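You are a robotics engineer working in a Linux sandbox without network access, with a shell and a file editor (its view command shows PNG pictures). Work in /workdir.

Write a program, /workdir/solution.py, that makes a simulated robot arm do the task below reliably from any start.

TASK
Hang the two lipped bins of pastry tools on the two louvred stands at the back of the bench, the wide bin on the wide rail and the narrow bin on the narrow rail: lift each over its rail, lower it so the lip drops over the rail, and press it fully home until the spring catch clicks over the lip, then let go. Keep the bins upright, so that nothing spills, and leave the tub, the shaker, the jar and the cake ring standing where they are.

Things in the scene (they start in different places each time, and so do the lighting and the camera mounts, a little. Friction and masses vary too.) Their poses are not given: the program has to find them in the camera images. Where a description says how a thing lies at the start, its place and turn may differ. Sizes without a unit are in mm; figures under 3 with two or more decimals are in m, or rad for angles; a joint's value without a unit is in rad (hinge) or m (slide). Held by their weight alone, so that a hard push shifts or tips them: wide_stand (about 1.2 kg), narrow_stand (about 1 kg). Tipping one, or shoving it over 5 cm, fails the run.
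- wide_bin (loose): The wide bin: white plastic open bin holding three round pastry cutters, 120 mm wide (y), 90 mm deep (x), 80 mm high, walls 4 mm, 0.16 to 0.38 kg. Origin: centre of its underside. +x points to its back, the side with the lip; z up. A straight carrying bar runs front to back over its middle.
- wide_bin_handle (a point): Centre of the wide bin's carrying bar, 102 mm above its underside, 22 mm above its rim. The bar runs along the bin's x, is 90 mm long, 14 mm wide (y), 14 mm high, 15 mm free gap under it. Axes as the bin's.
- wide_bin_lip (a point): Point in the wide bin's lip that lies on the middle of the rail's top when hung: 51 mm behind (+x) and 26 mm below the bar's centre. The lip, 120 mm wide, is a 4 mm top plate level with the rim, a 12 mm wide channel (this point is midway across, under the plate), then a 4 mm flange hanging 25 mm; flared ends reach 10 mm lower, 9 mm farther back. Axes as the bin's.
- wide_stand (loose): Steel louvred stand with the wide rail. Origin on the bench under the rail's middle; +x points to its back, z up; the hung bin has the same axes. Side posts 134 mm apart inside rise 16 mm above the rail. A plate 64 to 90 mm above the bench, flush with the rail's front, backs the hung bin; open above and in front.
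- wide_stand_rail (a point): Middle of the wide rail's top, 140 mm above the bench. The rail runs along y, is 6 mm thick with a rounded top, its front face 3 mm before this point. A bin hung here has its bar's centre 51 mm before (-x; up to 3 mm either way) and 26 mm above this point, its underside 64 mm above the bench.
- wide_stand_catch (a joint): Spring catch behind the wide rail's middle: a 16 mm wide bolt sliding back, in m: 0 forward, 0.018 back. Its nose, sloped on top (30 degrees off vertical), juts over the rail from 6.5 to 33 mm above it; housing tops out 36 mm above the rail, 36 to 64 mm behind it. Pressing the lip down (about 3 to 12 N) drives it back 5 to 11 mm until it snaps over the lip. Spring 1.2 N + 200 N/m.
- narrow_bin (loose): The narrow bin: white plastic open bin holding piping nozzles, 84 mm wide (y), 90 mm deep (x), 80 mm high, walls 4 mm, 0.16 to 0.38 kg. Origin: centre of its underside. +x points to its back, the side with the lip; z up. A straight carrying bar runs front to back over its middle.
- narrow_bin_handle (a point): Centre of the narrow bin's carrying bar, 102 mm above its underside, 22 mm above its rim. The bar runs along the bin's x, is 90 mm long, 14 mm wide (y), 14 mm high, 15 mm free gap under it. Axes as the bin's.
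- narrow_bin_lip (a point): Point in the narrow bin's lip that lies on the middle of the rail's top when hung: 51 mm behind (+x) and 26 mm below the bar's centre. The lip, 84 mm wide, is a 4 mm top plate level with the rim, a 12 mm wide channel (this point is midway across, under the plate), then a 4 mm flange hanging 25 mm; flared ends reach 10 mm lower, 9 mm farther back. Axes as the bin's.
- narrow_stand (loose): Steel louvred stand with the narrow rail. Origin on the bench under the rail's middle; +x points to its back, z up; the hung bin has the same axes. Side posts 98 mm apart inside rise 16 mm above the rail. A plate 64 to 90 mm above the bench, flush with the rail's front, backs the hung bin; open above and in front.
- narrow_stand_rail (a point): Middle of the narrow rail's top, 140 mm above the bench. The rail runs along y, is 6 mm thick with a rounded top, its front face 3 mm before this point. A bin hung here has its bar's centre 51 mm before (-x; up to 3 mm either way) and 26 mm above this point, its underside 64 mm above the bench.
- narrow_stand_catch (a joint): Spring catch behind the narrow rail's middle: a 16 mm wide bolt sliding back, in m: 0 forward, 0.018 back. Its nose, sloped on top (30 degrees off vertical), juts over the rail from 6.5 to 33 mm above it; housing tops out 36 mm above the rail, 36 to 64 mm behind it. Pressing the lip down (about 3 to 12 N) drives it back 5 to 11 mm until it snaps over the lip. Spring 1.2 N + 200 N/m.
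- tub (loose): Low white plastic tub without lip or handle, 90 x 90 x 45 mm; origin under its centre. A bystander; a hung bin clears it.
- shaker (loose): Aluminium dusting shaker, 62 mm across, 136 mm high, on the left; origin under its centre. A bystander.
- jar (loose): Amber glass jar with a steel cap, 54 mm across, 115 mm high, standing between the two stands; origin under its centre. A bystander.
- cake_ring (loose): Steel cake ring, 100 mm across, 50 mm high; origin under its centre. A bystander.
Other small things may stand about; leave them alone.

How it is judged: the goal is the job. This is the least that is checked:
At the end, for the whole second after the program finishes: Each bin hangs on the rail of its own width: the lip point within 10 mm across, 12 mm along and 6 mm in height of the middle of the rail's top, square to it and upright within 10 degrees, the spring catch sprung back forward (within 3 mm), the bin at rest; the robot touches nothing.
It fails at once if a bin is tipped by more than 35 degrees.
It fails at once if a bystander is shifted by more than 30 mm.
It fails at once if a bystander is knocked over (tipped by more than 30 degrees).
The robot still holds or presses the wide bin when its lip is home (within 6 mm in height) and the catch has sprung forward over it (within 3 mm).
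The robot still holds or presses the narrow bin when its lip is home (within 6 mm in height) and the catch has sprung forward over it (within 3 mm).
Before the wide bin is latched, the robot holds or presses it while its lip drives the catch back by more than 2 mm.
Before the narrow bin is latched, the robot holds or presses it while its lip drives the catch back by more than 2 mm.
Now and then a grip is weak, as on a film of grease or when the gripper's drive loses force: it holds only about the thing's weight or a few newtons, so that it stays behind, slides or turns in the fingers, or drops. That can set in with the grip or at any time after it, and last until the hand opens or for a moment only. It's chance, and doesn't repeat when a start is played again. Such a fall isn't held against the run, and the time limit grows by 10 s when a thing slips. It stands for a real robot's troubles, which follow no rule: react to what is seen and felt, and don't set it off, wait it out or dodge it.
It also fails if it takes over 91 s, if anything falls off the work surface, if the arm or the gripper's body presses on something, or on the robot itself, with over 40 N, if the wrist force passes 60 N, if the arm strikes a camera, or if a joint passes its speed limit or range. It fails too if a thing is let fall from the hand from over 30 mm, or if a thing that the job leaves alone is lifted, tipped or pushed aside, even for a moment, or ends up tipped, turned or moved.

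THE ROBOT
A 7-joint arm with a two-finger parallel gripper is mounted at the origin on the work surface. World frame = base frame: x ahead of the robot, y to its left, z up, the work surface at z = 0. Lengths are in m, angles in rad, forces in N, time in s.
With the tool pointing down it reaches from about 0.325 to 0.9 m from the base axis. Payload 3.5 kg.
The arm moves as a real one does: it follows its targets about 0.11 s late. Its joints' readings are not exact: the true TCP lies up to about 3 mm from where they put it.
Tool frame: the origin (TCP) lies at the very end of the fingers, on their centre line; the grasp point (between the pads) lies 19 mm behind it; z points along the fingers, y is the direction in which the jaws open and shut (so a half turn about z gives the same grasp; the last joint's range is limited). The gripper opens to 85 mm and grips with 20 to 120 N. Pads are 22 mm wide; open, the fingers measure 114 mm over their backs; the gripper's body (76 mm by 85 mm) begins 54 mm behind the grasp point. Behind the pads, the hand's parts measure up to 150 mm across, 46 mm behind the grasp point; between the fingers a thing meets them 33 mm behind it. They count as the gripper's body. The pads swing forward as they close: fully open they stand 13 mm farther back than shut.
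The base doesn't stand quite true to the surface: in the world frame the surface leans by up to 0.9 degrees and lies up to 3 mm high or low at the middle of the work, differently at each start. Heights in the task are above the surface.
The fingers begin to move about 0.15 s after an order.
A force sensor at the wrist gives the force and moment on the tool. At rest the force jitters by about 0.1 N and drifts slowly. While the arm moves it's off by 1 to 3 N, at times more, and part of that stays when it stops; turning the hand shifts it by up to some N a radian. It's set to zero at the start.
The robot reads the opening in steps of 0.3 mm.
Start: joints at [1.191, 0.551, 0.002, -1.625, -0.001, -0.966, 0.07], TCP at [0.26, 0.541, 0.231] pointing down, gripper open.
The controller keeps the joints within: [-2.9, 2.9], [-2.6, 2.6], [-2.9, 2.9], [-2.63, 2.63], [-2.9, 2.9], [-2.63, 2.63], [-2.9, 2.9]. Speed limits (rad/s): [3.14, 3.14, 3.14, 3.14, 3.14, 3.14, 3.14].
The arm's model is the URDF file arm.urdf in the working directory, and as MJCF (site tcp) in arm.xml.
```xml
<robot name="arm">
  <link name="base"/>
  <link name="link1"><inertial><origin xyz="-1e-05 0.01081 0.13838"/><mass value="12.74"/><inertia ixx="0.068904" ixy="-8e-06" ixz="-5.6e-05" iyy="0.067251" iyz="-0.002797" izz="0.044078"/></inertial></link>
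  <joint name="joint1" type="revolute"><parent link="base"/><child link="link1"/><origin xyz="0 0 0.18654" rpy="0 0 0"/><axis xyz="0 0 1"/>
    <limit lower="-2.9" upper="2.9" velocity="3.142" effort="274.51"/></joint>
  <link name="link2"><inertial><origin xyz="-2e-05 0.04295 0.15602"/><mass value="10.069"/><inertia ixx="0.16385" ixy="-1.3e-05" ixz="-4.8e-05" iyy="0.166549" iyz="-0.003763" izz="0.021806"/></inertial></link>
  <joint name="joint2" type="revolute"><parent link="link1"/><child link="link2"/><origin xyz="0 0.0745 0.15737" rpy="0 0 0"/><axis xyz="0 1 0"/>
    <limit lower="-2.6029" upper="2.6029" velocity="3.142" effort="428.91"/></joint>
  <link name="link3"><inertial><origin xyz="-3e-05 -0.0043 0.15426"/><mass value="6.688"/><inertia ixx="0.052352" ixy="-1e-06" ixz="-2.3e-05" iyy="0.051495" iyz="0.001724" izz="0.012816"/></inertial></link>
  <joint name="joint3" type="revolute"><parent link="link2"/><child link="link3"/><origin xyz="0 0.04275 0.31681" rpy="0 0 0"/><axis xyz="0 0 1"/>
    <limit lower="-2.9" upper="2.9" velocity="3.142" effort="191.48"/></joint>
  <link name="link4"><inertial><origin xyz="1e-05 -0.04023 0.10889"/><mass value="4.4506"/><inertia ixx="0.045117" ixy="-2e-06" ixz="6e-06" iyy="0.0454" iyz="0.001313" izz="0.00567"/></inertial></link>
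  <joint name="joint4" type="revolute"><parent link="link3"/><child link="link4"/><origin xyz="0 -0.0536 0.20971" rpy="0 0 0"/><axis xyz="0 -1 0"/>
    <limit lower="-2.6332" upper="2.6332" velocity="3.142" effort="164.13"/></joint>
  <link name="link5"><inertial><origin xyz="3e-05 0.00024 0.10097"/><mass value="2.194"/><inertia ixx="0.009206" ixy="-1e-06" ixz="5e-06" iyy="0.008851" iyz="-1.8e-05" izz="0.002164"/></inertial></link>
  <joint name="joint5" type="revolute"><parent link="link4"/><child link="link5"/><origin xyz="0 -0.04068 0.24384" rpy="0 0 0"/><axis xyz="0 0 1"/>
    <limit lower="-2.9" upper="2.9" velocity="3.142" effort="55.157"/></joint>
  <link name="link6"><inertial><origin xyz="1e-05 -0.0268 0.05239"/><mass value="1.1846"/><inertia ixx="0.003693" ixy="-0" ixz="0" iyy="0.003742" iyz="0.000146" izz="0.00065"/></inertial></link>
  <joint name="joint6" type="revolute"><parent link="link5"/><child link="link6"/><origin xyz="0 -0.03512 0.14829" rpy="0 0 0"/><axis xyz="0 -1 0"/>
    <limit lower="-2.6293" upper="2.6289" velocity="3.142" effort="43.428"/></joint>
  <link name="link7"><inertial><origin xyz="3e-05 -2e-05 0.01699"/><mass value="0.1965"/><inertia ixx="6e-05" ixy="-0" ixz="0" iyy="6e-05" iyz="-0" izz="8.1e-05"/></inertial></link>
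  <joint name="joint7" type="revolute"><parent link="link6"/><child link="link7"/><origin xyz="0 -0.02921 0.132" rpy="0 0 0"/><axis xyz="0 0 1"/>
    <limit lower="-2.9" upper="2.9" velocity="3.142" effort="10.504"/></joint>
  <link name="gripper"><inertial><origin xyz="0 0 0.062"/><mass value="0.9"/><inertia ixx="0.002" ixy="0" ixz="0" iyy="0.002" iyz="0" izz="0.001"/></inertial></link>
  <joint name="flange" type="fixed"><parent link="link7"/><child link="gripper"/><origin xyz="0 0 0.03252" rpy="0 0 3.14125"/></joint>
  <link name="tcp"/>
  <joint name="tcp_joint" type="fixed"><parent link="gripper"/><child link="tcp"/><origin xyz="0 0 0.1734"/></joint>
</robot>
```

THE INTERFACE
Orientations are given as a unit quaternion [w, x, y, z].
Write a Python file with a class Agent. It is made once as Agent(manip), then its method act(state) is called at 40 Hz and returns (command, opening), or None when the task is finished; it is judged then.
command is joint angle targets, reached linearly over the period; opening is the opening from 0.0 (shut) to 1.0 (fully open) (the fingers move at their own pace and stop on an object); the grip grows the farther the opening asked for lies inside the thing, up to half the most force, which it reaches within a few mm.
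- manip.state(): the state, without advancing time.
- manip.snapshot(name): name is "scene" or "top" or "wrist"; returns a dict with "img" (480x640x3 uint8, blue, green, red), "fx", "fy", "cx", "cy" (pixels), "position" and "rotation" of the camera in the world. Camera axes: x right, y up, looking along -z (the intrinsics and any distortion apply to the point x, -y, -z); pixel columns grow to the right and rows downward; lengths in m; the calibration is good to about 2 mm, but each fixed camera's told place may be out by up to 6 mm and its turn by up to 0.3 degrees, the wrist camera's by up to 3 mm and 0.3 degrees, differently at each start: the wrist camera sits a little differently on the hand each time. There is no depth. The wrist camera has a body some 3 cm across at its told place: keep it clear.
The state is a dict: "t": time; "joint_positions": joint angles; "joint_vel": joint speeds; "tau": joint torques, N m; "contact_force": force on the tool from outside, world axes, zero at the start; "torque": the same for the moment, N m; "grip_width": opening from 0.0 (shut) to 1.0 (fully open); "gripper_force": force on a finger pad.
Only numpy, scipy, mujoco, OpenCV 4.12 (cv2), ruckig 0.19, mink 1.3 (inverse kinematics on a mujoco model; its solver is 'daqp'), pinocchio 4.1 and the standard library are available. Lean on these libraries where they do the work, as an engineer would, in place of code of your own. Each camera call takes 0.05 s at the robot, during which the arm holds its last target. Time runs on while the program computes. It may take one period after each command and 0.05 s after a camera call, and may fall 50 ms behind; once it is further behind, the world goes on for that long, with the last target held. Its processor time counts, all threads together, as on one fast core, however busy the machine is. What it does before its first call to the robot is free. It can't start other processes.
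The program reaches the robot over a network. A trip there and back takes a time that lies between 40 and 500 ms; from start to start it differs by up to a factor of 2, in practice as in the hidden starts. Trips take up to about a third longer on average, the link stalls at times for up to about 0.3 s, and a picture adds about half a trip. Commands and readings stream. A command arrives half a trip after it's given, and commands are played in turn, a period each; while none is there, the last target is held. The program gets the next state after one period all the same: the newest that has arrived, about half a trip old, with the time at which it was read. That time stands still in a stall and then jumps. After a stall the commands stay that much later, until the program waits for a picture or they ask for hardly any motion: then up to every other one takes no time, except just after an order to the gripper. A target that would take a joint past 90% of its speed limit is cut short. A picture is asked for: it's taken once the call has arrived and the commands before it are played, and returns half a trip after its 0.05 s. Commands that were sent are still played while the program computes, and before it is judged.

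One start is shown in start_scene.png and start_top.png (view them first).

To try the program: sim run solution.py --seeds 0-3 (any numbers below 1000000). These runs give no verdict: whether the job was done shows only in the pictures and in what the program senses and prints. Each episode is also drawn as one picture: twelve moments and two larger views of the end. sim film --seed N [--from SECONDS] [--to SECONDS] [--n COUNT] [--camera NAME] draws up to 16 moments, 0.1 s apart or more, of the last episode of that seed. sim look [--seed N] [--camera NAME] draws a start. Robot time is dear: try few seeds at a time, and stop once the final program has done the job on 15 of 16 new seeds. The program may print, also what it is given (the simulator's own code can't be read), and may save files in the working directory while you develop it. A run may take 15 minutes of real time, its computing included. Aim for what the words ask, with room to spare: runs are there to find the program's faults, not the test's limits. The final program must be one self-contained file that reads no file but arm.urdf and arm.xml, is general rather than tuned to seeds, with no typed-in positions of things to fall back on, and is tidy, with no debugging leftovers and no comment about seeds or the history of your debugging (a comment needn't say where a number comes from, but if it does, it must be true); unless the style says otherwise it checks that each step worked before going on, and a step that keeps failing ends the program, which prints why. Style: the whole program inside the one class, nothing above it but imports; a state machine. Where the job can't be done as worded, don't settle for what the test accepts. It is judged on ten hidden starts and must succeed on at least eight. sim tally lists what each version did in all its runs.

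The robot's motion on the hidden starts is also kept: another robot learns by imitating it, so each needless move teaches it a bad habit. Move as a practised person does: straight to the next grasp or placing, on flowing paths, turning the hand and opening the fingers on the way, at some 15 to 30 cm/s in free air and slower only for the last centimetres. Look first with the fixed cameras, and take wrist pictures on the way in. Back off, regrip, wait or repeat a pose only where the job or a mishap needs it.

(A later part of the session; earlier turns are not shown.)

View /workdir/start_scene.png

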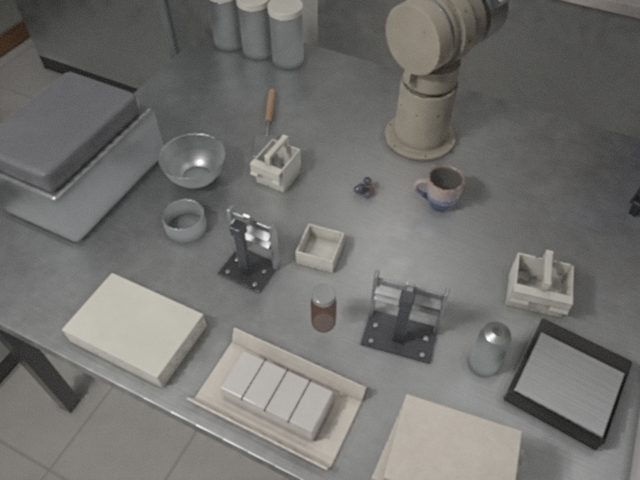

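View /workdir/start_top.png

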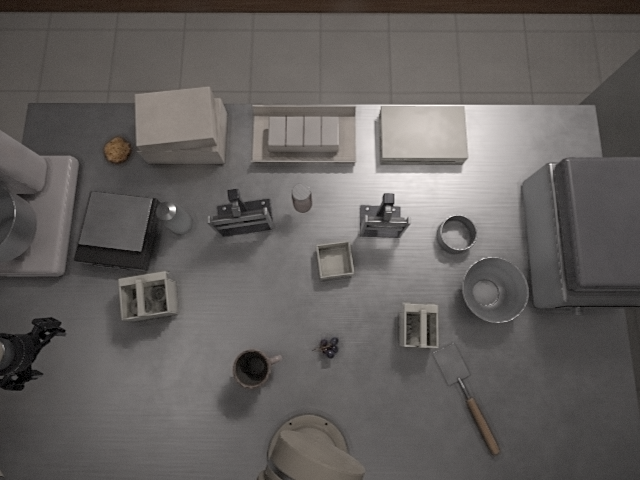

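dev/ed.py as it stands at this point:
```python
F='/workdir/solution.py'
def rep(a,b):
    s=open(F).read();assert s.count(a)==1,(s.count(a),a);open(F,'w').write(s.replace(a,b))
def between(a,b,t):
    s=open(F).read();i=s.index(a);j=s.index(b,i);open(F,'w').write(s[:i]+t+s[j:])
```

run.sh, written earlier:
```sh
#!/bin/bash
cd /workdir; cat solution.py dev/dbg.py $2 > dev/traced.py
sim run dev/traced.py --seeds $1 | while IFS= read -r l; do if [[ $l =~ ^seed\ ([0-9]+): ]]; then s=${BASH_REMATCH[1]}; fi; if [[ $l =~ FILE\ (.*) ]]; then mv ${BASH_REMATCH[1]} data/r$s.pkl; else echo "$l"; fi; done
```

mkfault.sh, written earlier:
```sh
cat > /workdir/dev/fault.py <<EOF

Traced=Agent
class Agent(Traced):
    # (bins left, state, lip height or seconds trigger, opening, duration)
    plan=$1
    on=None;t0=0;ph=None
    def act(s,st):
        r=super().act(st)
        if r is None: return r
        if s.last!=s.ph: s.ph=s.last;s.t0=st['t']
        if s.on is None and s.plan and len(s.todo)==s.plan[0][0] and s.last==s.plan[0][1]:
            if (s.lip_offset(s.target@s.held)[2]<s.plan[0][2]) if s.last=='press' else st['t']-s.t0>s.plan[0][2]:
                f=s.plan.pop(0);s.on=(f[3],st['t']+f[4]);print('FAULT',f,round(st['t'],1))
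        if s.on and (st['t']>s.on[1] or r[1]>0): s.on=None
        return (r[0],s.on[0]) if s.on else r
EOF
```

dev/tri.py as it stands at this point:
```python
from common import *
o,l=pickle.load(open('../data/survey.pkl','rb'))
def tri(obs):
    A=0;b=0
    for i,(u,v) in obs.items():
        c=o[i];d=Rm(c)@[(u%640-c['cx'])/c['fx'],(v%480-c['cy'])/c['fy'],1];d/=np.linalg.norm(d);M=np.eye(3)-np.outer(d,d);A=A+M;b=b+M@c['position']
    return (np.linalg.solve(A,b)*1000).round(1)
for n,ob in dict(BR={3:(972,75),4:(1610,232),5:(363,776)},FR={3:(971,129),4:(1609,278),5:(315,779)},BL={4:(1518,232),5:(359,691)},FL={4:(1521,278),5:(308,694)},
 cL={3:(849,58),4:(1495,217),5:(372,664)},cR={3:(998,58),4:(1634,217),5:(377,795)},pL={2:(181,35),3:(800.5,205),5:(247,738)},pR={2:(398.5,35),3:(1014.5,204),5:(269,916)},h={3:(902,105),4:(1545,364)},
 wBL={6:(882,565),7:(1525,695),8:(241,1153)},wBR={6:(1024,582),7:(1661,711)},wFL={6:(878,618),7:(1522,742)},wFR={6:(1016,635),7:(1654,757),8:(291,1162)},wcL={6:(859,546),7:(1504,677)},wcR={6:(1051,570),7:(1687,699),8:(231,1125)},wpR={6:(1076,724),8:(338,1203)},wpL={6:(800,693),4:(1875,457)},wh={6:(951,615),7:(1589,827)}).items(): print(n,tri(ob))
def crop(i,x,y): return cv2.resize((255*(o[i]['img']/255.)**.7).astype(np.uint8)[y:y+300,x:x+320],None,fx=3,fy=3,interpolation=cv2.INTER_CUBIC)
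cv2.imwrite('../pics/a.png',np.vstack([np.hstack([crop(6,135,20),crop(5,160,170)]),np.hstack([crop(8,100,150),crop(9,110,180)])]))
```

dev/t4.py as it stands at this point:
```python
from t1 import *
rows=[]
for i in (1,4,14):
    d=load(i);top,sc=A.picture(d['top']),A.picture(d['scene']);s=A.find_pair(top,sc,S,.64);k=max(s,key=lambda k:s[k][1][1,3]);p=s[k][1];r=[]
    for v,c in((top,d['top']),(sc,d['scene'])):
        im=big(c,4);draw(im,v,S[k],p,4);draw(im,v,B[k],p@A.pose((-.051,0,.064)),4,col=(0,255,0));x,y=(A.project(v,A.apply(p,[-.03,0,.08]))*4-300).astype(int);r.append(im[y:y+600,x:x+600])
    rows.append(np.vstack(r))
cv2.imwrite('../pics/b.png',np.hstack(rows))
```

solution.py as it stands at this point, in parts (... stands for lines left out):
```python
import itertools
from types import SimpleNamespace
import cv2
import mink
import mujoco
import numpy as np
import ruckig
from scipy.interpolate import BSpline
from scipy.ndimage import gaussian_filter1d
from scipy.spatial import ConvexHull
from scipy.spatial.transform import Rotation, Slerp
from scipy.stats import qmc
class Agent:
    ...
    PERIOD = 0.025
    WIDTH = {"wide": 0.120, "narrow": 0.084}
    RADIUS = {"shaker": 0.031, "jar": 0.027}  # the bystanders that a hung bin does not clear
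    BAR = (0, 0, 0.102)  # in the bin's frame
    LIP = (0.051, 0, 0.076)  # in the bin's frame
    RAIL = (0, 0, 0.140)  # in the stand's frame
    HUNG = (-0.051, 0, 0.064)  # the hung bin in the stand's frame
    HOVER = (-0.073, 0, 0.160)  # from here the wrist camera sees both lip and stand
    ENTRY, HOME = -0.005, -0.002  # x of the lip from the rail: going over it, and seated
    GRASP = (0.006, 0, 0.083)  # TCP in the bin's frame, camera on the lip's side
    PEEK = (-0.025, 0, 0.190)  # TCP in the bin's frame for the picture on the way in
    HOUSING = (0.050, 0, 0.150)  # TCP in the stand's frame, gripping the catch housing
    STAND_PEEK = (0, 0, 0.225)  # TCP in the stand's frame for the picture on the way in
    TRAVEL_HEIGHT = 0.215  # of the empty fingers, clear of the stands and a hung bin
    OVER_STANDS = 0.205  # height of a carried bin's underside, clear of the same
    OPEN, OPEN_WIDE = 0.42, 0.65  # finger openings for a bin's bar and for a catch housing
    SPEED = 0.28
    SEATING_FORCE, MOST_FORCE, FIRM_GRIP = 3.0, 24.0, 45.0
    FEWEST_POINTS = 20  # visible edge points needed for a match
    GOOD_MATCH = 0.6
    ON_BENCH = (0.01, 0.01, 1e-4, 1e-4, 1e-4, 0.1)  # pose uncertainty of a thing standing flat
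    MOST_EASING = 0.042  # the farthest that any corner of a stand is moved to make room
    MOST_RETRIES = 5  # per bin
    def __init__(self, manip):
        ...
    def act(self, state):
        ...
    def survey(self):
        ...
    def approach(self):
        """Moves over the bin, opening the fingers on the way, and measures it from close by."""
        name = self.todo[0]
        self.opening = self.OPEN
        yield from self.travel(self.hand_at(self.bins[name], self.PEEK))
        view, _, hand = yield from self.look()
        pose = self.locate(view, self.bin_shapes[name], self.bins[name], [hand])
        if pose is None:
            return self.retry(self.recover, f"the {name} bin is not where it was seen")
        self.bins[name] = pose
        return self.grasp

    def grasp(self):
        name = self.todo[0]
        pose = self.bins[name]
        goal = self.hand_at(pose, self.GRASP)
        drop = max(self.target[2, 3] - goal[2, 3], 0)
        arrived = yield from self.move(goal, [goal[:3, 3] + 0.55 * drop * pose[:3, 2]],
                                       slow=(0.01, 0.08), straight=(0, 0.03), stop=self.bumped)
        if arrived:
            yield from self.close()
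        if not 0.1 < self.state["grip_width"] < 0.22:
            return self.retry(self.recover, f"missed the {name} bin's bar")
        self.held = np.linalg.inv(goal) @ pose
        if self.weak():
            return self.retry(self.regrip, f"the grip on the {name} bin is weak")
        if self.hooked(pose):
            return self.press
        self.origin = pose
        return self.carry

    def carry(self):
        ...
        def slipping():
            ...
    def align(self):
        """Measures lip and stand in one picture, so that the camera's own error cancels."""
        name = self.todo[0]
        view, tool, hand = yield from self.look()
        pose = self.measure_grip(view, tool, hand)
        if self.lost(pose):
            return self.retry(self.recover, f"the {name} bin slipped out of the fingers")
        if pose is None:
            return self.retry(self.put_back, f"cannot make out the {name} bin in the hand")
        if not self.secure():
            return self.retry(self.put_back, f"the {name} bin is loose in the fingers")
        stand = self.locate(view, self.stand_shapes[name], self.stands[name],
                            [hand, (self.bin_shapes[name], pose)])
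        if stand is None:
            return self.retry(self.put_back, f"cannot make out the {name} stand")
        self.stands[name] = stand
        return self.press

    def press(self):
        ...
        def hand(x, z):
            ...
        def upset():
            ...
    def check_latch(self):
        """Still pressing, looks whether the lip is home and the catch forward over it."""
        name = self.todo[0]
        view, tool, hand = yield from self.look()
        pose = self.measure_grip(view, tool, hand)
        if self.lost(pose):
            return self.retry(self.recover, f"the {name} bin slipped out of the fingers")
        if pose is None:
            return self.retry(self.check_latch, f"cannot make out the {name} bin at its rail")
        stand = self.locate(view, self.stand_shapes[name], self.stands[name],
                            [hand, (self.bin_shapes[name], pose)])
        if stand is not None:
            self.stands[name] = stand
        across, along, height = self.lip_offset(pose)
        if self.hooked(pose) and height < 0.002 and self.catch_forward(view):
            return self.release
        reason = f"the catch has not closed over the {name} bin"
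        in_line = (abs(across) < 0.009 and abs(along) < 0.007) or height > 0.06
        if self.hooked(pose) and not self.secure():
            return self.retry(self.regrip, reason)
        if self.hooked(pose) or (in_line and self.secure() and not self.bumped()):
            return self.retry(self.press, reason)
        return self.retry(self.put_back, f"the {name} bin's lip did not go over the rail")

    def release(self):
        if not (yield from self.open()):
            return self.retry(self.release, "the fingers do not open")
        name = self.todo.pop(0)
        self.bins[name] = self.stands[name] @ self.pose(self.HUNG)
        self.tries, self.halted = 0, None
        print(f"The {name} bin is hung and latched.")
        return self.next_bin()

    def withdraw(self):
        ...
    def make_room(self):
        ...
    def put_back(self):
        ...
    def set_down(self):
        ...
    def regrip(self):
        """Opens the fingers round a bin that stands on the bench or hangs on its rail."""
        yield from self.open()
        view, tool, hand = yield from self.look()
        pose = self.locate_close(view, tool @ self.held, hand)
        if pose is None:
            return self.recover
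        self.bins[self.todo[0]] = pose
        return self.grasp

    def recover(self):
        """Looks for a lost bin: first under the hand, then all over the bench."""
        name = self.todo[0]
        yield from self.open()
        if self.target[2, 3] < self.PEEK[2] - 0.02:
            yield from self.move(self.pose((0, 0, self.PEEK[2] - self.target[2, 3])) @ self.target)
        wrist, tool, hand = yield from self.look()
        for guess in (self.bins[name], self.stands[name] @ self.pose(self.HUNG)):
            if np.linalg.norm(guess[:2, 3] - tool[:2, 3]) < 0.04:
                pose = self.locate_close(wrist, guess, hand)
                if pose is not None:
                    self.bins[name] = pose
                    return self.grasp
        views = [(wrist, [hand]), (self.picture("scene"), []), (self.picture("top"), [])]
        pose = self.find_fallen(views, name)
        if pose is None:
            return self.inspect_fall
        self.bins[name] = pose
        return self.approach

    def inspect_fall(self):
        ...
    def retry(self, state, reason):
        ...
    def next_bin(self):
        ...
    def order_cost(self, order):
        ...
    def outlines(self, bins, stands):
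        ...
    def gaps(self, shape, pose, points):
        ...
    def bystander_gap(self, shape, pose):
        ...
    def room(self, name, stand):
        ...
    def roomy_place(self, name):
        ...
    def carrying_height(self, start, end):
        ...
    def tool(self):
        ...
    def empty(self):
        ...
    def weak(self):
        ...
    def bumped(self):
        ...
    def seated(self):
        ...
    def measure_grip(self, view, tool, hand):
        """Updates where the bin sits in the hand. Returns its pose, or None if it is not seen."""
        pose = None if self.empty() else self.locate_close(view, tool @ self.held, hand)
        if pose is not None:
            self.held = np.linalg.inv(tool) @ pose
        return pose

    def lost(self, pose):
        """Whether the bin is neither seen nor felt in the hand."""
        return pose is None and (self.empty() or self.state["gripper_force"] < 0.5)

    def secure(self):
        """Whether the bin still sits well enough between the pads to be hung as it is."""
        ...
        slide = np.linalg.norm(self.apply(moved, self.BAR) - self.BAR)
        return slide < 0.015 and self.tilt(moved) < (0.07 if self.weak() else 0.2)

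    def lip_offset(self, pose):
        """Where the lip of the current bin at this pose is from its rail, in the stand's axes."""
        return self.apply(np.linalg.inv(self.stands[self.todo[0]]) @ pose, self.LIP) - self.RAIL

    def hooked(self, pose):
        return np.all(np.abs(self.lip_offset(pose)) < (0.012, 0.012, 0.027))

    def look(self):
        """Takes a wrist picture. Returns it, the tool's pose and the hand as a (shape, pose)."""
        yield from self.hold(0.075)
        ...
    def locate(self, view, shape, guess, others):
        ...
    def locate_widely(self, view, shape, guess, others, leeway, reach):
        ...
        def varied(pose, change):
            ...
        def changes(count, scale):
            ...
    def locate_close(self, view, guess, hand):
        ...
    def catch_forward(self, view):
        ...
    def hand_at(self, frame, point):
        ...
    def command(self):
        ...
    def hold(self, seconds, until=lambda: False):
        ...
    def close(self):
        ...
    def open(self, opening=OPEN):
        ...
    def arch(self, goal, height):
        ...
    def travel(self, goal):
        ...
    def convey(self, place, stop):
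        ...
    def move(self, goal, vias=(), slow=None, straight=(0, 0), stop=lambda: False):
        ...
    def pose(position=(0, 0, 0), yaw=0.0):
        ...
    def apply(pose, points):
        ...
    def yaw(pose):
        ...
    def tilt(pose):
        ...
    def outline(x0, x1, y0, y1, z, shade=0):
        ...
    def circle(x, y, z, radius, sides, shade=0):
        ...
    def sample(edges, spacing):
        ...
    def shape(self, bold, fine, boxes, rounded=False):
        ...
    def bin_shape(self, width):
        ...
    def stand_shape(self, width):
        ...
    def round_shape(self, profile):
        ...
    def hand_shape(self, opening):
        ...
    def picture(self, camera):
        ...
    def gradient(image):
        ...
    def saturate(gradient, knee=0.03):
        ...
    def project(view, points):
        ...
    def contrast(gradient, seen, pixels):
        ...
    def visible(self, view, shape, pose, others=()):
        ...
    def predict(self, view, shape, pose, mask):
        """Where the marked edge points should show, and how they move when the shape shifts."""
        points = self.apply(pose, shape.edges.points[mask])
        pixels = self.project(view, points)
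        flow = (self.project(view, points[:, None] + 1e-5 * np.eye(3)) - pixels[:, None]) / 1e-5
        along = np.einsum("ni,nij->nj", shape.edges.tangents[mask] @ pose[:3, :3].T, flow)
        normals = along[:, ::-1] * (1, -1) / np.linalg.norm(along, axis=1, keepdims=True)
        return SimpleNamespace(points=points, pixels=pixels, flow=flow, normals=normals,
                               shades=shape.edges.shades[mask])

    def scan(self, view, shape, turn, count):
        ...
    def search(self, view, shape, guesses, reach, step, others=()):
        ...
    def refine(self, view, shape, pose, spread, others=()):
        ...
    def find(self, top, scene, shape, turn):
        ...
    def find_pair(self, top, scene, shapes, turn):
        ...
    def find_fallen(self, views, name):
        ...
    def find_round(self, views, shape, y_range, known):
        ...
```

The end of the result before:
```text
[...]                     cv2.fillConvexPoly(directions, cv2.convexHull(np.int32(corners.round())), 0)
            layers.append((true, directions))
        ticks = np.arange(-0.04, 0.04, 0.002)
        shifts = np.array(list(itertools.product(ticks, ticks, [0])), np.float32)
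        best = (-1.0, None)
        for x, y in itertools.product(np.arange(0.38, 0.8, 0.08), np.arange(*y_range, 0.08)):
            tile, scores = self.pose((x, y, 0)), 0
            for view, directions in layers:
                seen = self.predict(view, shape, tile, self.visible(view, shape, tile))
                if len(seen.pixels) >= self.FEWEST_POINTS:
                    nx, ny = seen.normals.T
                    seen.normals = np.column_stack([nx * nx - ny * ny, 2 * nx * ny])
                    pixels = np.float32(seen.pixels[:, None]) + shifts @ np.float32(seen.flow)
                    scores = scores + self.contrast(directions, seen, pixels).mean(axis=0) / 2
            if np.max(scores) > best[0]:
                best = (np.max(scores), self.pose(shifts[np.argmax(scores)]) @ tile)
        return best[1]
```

```bash
cd /workdir/dev; python - <<'E'
from ed import *
rep('''        stand = self.locate(view, self.stand_shapes[name], self.stands[name],
                            [hand, (self.bin_shapes[name], pose)])
        if stand is None:
            return self.retry(self.put_back, f"cannot make out the {name} stand")
        self.stands[name] = stand
''','''        if not self.measure_stand(view, hand, pose):
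            return self.retry(self.put_back, f"cannot make out the {name} stand")
''')
rep('''        stand = self.locate(view, self.stand_shapes[name], self.stands[name],
                            [hand, (self.bin_shapes[name], pose)])
        if stand is not None:
            self.stands[name] = stand
''','''        self.measure_stand(view, hand, pose)
''')
rep("    def lost(self",'''    def measure_stand(self, view, hand, bin_pose):
        """Updates the pose of the current stand, seen past its bin. Returns whether it was seen."""
        name = self.todo[0]
        stand = self.locate(view, self.stand_shapes[name], self.stands[name],
                            [hand, (self.bin_shapes[name], bin_pose)])
        if stand is not None:
            self.stands[name] = stand
        return stand is not None

    def note_bin(self, view, hand, pose):
        """Records a bin found after a mishap; one that is at its rail may have moved the stand."""
        self.bins[self.todo[0]] = pose
        if self.at_rail(pose):
            self.measure_stand(view, hand, pose)

    def lost(self''')
rep("    def hooked(self",'''    def at_rail(self, pose):
        return np.linalg.norm(self.lip_offset(pose)) < 0.04

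    def hooked(self''')
rep("        if self.hooked(pose):\n            return self.press\n","        if self.at_rail(pose):\n            return self.press\n")
rep('''        yield from self.open()
        view, tool, hand = yield from self.look()
''','''        yield from self.open()
        yield from self.hold(0.25)  # the bin swings to rest
        view, tool, hand = yield from self.look()
''')
rep('''        self.bins[self.todo[0]] = pose
        return self.grasp''','''        self.note_bin(view, hand, pose)
        return self.grasp''')
rep('''                    self.bins[name] = pose
''','''                    self.note_bin(wrist, hand, pose)
''')
rep("SimpleNamespace(points=points, pixels=pixels, flow","SimpleNamespace(pixels=pixels, flow")
rep('''    def grasp(self):
''','''    def grasp(self):
        """Comes down on the bar and grips it above the bin's centre of mass."""
''')
rep("grips it above the bin's centre of mass","grips it near its middle")
E
f(){ bash mkfault.sh "$2"; ./run.sh $1 dev/fault.py | grep -v -e printed -e "1 run"; }
f 21 "[(1,'press',.028,.25,.3)]"
```

```text
seed 21: ran (34.48 s, 7.8 s of it while the program computed)
  peaks (forces smoothed over 0.04 s; joint_speed as a share of its limit): {'wrist_N': 55.08, 'joint_speed': 0.34}
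    catch True lip [-2.3 -0.9 -0.5] F [-1.8  0.8  6.7]
    The wide bin is hung and latched.
    FAULT (1, 'press', 0.028, 0.25, 0.3) 21.2
    Trying again: the catch has not closed over the narrow bin.
    catch True lip [-2.1  1.8 -0.3] F [-2.8 -0.6 11.6]
    The narrow bin is hung and latched.
    survey@0.0 approach@0.0 grasp@5.9 carry@8.3 align@10.2 press@10.3 check_latch@13.0 release@13.0 approach@14.1 grasp@15.6 carry@17.8 align@19.6 press@19.7 check_latch@22.1 regrip@22.1 grasp@24.9 press@28.6 check_latch@30.6 release@30.6 withdraw@31.7 None@32.5
seed 21 drawn, picture: /workdir/pics/film_57_21.png
```

```bash
cd /workdir; md5sum solution.py; sim run solution.py --seeds 100-107 | grep -v printed; sim run solution.py --seeds 108-115 | grep -v printed
```

```text
9d2c5b9c6dc0fa07bc9288d288d98d0e  solution.py
seed 100: ran (25.42 s, 3.67 s of it while the program computed)
  peaks (forces smoothed over 0.04 s; joint_speed as a share of its limit): {'wrist_N': 10.43, 'joint_speed': 0.23}
    The narrow bin is hung and latched.
    The wide bin is hung and latched.
seed 101: ran (29.85 s, 6.83 s of it while the program computed)
  peaks (forces smoothed over 0.04 s; joint_speed as a share of its limit): {'wrist_N': 7.14, 'joint_speed': 0.24}
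    The wide bin is hung and latched.
    Trying again: the grip on the narrow bin is weak.
    The narrow bin is hung and latched.
seed 102: ran (23.41 s, 3.74 s of it while the program computed)
  peaks (forces smoothed over 0.04 s; joint_speed as a share of its limit): {'wrist_N': 8.49, 'joint_speed': 0.31}
    The narrow bin is hung and latched.
    The wide bin is hung and latched.
seed 103: ran (26.82 s, 5.46 s of it while the program computed)
  peaks (forces smoothed over 0.04 s; joint_speed as a share of its limit): {'wrist_N': 8.03, 'joint_speed': 0.3}
    The narrow bin is hung and latched.
    The wide bin is hung and latched.
seed 104: ran (25.43 s, 3.75 s of it while the program computed)
  peaks (forces smoothed over 0.04 s; joint_speed as a share of its limit): {'wrist_N': 12.24, 'joint_speed': 0.52}
    The narrow bin is hung and latched.
    The wide bin is hung and latched.
seed 105: ran (36.17 s, 5.26 s of it while the program computed)
  peaks (forces smoothed over 0.04 s; joint_speed as a share of its limit): {'wrist_N': 13.12, 'joint_speed': 0.34}
    The narrow bin is hung and latched.
    Something stands where the wide bin must hang: easing its stand aside.
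    The wide bin is hung and latched.
seed 106: ran (22.58 s, 3.74 s of it while the program computed)
  peaks (forces smoothed over 0.04 s; joint_speed as a share of its limit): {'wrist_N': 7.22, 'joint_speed': 0.33}
    The narrow bin is hung and latched.
    The wide bin is hung and latched.
seed 107: ran (31.67 s, 4.47 s of it while the program computed)
  peaks (forces smoothed over 0.04 s; joint_speed as a share of its limit): {'wrist_N': 8.91, 'joint_speed': 0.24}
    Trying again: the grip on the wide bin is weak.
    The wide bin is hung and latched.
    The narrow bin is hung and latched.
seed 100 drawn, picture: /workdir/pics/film_65_100.png
seed 101 drawn, picture: /workdir/pics/film_65_101.png
seed 102 drawn, picture: /workdir/pics/film_65_102.png
seed 103 drawn, picture: /workdir/pics/film_65_103.png
seed 104 drawn, picture: /workdir/pics/film_65_104.png
seed 105 drawn, picture: /workdir/pics/film_65_105.png
seed 106 drawn, picture: /workdir/pics/film_65_106.png
seed 107 drawn, picture: /workdir/pics/film_65_107.png
8 run
seed 108: ran (25.36 s, 3.73 s of it while the program computed)
  peaks (forces smoothed over 0.04 s; joint_speed as a share of its limit): {'wrist_N': 7.14, 'joint_speed': 0.35}
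    The narrow bin is hung and latched.
    The wide bin is hung and latched.
seed 109: ran (27.17 s, 3.67 s of it while the program computed)
  peaks (forces smoothed over 0.04 s; joint_speed as a share of its limit): {'wrist_N': 6.43, 'joint_speed': 0.37}
    The narrow bin is hung and latched.
    The wide bin is hung and latched.
seed 110: ran (25.59 s, 5.6 s of it while the program computed)
  peaks (forces smoothed over 0.04 s; joint_speed as a share of its limit): {'wrist_N': 6.73, 'joint_speed': 0.33}
    The wide bin is hung and latched.
    The narrow bin is hung and latched.
seed 111: ran (24.62 s, 3.76 s of it while the program computed)
  peaks (forces smoothed over 0.04 s; joint_speed as a share of its limit): {'wrist_N': 9.0, 'joint_speed': 0.23}
    The narrow bin is hung and latched.
    The wide bin is hung and latched.
seed 112: ran (23.79 s, 3.82 s of it while the program computed)
  peaks (forces smoothed over 0.04 s; joint_speed as a share of its limit): {'wrist_N': 10.02, 'joint_speed': 0.23}
    The narrow bin is hung and latched.
    The wide bin is hung and latched.
seed 113: ran (24.25 s, 3.59 s of it while the program computed)
  peaks (forces smoothed over 0.04 s; joint_speed as a share of its limit): {'wrist_N': 7.37, 'joint_speed': 0.42}
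    The narrow bin is hung and latched.
    The wide bin is hung and latched.
seed 114: ran (26.66 s, 3.92 s of it while the program computed)
  peaks (forces smoothed over 0.04 s; joint_speed as a share of its limit): {'wrist_N': 8.15, 'joint_speed': 0.25}
    The narrow bin is hung and latched.
    The wide bin is hung and latched.
seed 115: ran (28.08 s, 3.69 s of it while the program computed)
  peaks (forces smoothed over 0.04 s; joint_speed as a share of its limit): {'wrist_N': 11.18, 'joint_speed': 0.3}
    The narrow bin is hung and latched.
    The wide bin is hung and latched.
seed 108 drawn, picture: /workdir/pics/film_73_108.png
seed 109 drawn, picture: /workdir/pics/film_73_109.png
seed 110 drawn, picture: /workdir/pics/film_73_110.png
seed 111 drawn, picture: /workdir/pics/film_73_111.png
seed 112 drawn, picture: /workdir/pics/film_73_112.png
seed 113 drawn, picture: /workdir/pics/film_73_113.png
seed 114 drawn, picture: /workdir/pics/film_73_114.png
seed 115 drawn, picture: /workdir/pics/film_73_115.png
8 run
```

```bash
cd /workdir; python - <<'E'
import cv2,glob,numpy as np
W=[];D=[]
for s in range(100,116):
    im=cv2.imread(glob.glob(f'pics/film_*_{s}.png')[0]);g=lambda x:(255*(x/255.)**.75).astype(np.uint8)
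    w=cv2.resize(g(im[675:]),(640,240),interpolation=cv2.INTER_AREA);cv2.putText(w,str(s),(5,40),0,.8,(0,255,255),2);W.append(w)
    a,b=[cv2.cvtColor(g(x),6) for x in(im[:225,:300],im[450:675,900:])];d=cv2.resize(np.dstack([b,b,a])[30:215,50:],None,fx=1.9,fy=1.9,interpolation=cv2.INTER_CUBIC);cv2.putText(d,str(s),(5,25),0,.8,(0,255,255),2);D.append(d)
W+=[W[0]*0]*2
cv2.imwrite('pics/a.png',np.vstack([np.hstack(W[j:j+3]) for j in range(0,18,3)]));cv2.imwrite('pics/b.png',np.vstack([np.hstack(D[j:j+4]) for j in range(0,16,4)]))
E
sim tally solution.py; md5sum solution.py; grep -n -i -E "seed|debug|pickle|open\(" solution.py; wc -l solution.py
```

View /workdir/pics/a.png

View /workdir/pics/b.png

```text
versions 1-5: 32 runs
version 6, dev/traced.py: 6 runs, on seeds 1,4,6-8,23; peak wrist force 13 N, highest fall 1 mm, largest shift of a thing to be left alone 0 mm
version 7, dev/traced.py: 10 runs, on seeds 9-18; peak wrist force 16 N, highest fall 1 mm, largest shift of a thing to be left alone 0 mm
version 8, dev/traced.py: 1 runs, on seeds 20; peak wrist force 7 N, highest fall 119 mm, largest shift of a thing to be left alone 0 mm
version 9, dev/traced.py: 1 runs, on seeds 13; peak wrist force 9 N, highest fall 104 mm, largest shift of a thing to be left alone 0 mm
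version 10, dev/traced.py: 1 runs, on seeds 21; peak wrist force 61 N, highest fall 0 mm, largest shift of a thing to be left alone 0 mm
version 11, dev/traced.py: 1 runs, on seeds 22; peak wrist force 10 N, highest fall 112 mm, largest shift of a thing to be left alone 0 mm
version 12, dev/traced.py: 1 runs, on seeds 19; peak wrist force 6 N, highest fall 34 mm, largest shift of a thing to be left alone 0 mm
version 13, dev/traced.py: 1 runs, on seeds 21; peak wrist force 55 N, highest fall 3 mm, largest shift of a thing to be left alone 0 mm
version 14, dev/traced.py: 1 runs, on seeds 19; peak wrist force 7 N, highest fall 66 mm, largest shift of a thing to be left alone 0 mm
version 15, dev/traced.py: 1 runs, on seeds 21; peak wrist force 55 N, highest fall 4 mm, largest shift of a thing to be left alone 11 mm
version 16, dev/traced.py: 1 runs, on seeds 21; peak wrist force 55 N, highest fall 4 mm, largest shift of a thing to be left alone 0 mm
version 17, solution.py as it stands: 16 runs, on seeds 100-115; peak wrist force 13 N, highest fall 2 mm, largest shift of a thing to be left alone 0 mm
9d2c5b9c6dc0fa07bc9288d288d98d0e  solution.py
216:        if not (yield from self.open()):
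259:            yield from self.open(self.OPEN_WIDE)
292:        yield from self.open()
304:        yield from self.open()
567:    def open(self, opening=OPEN):
961 solution.py
```

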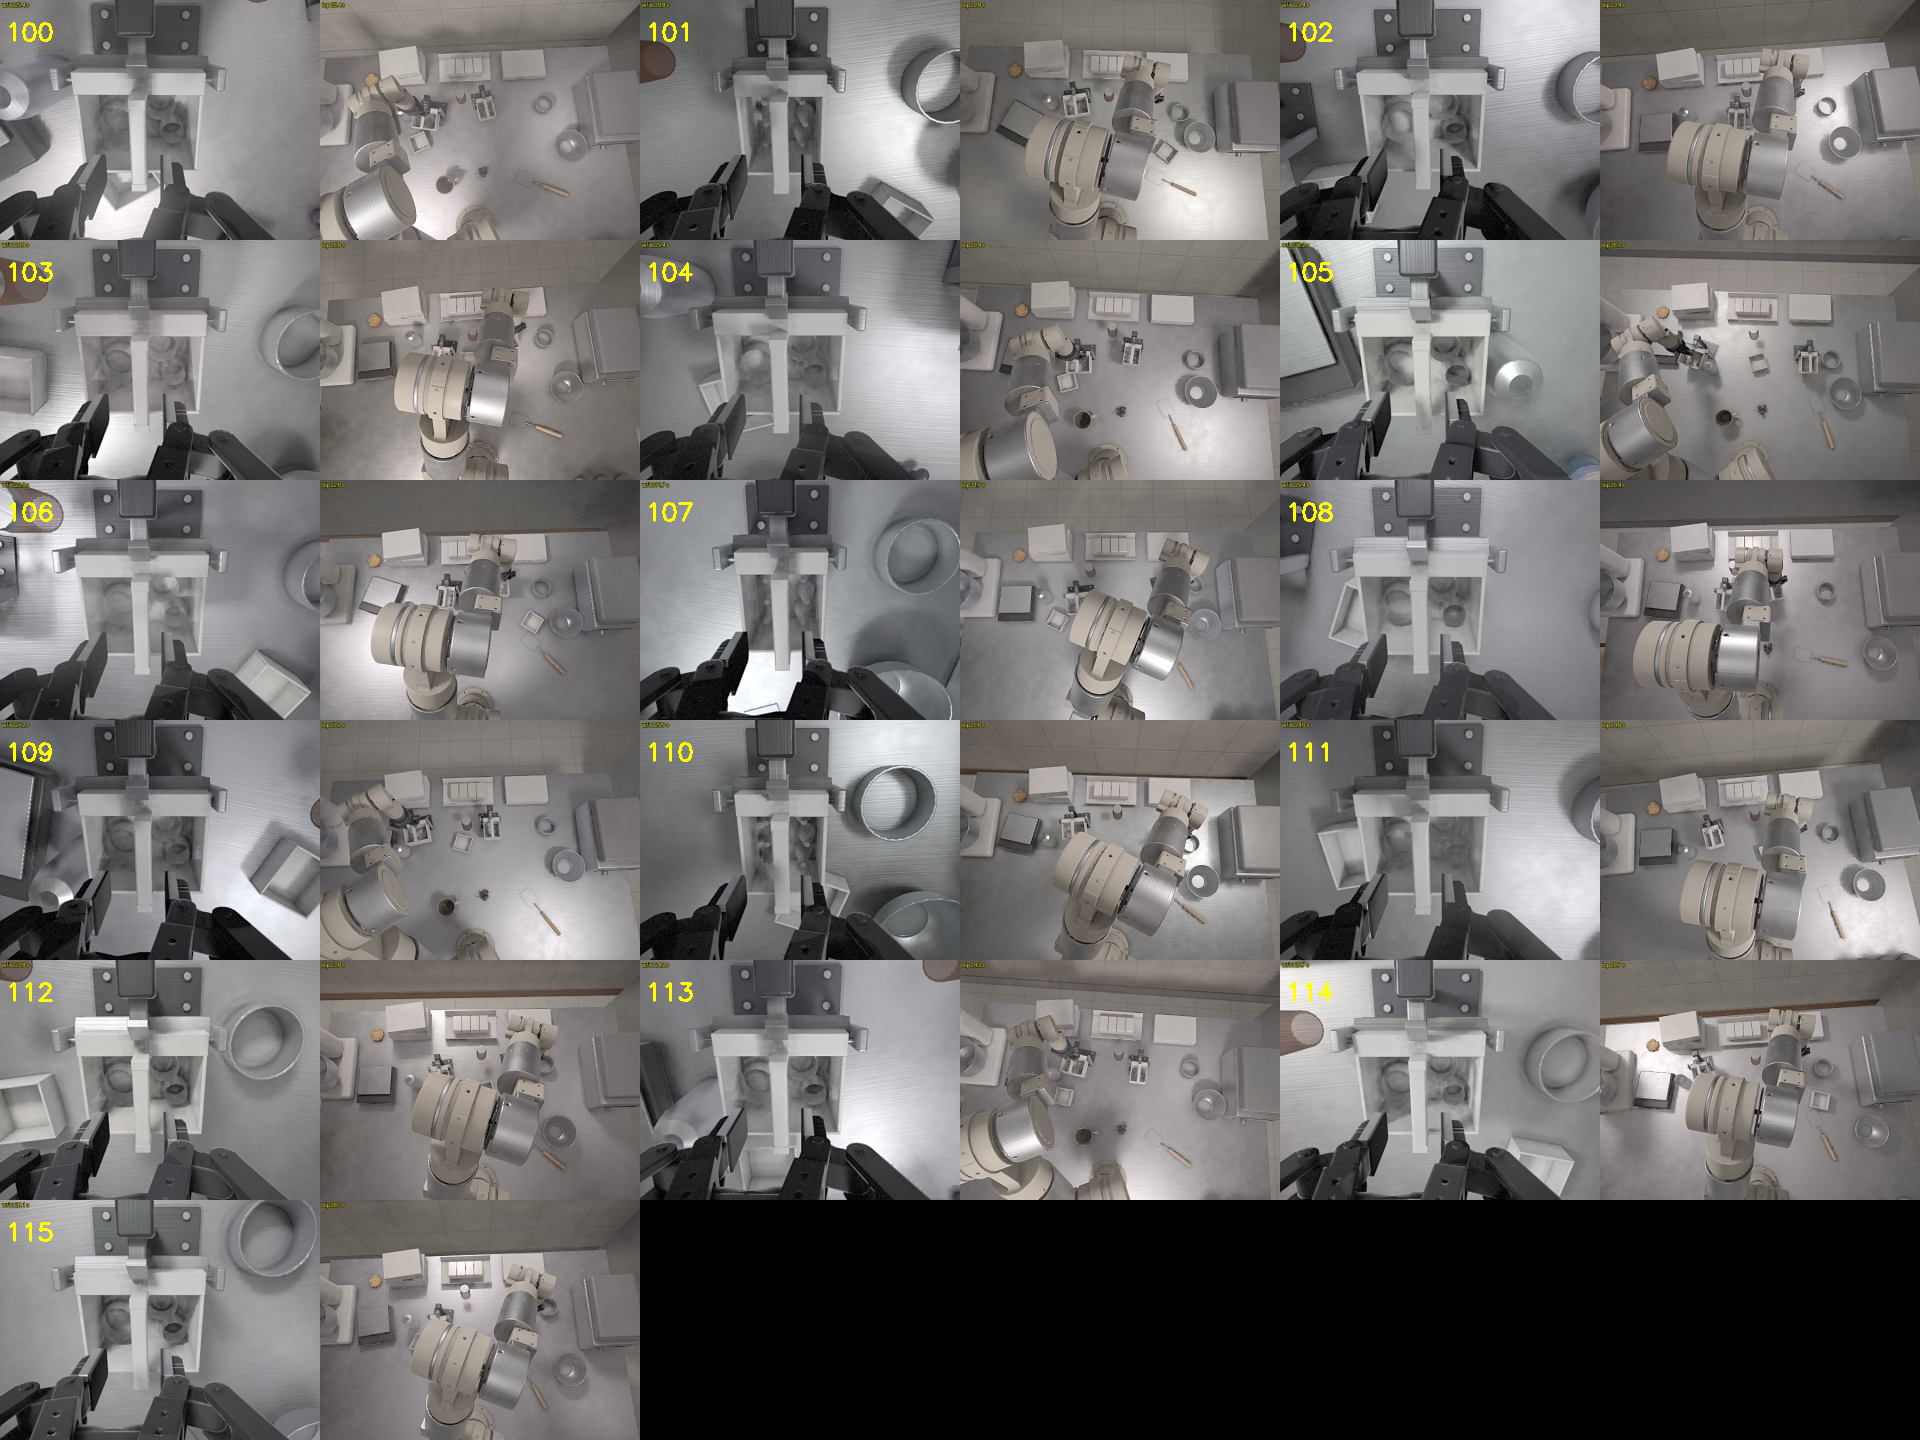

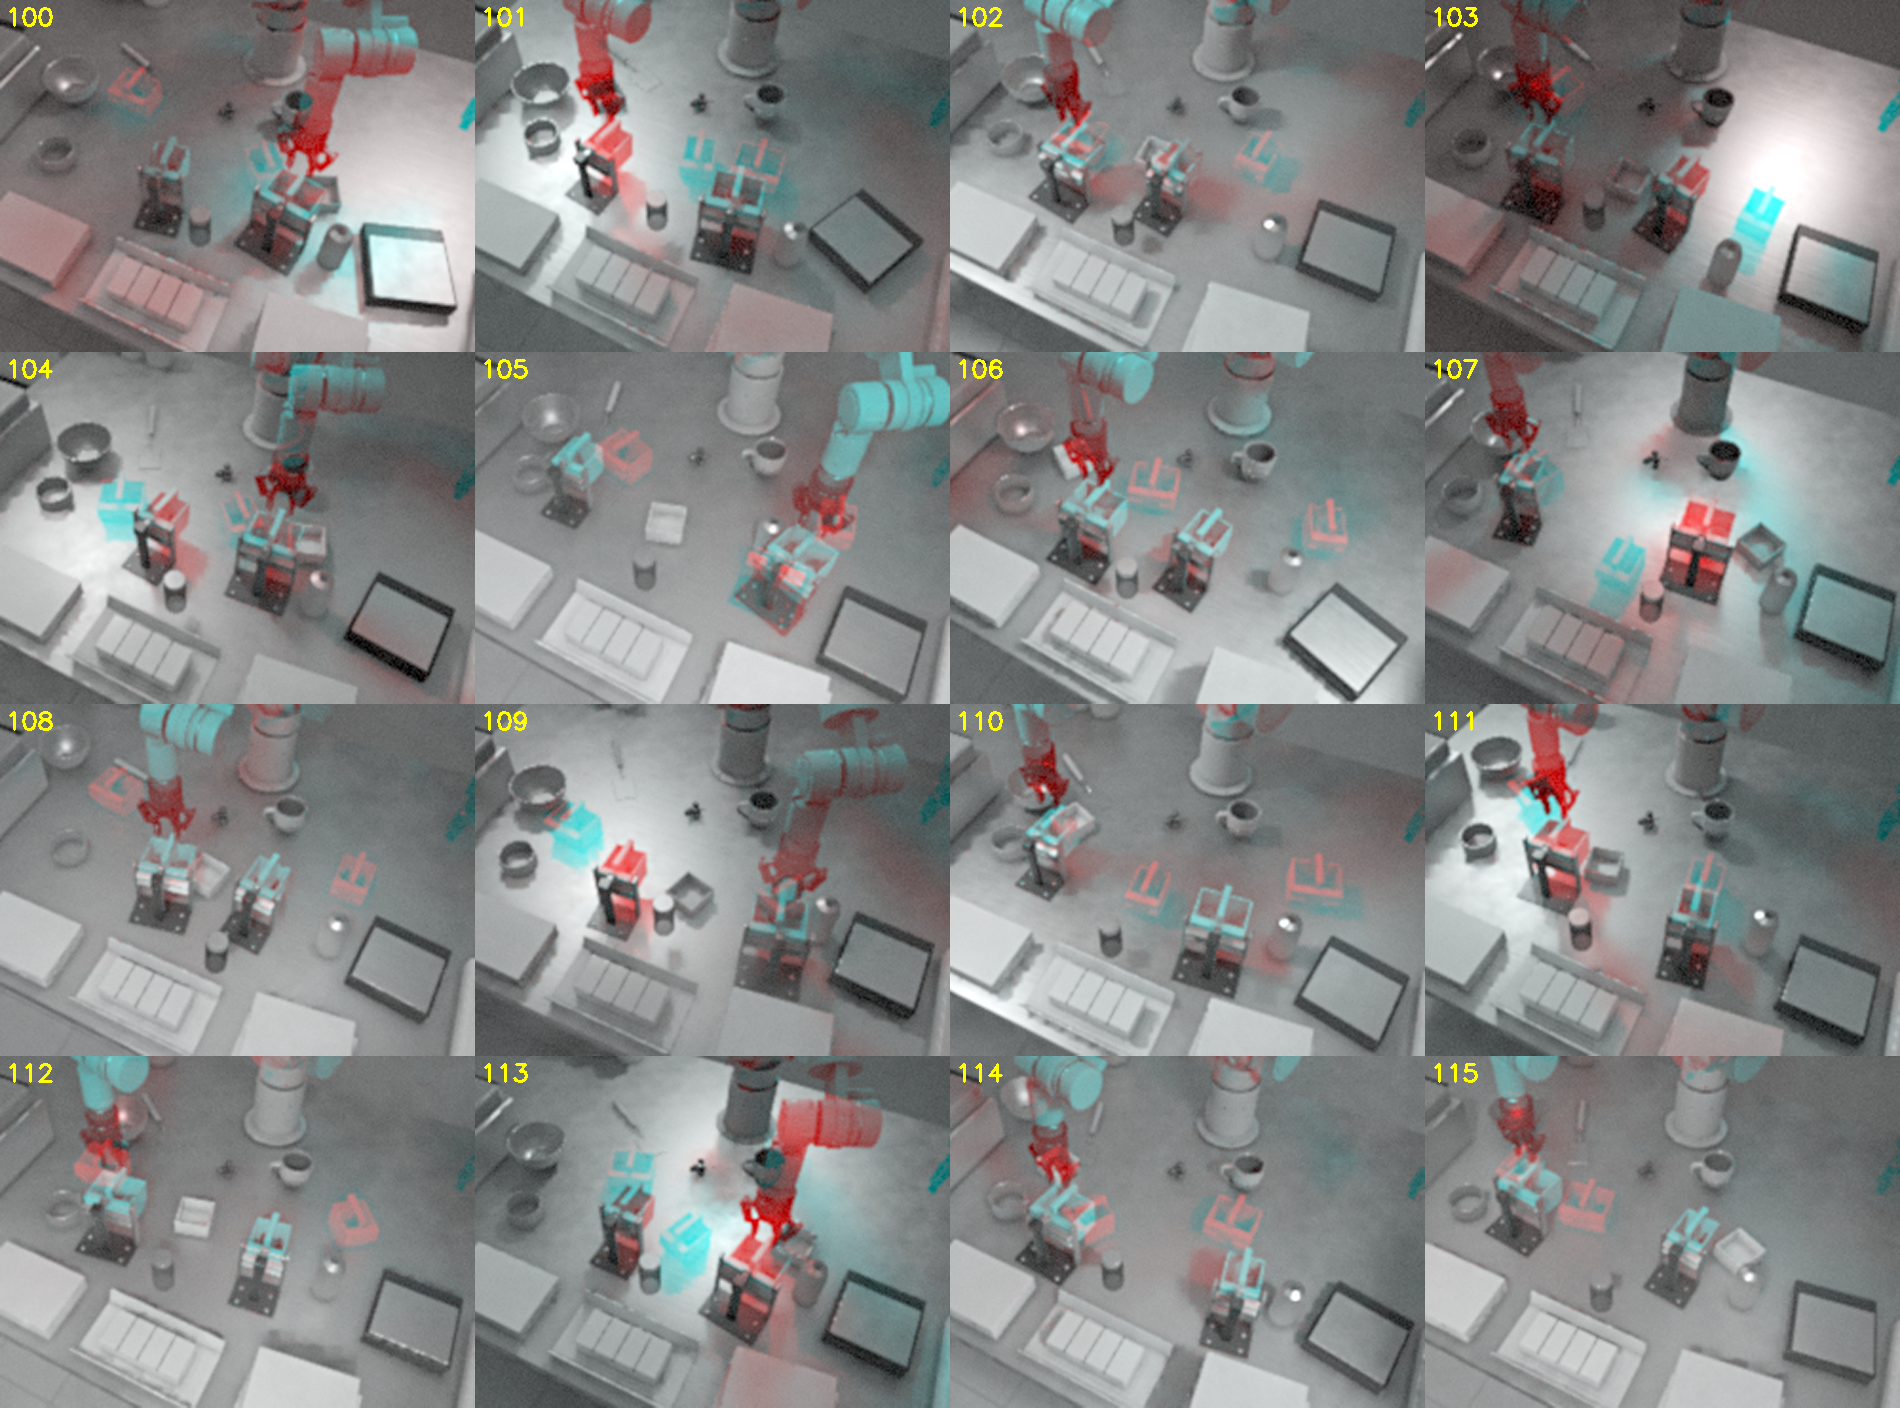

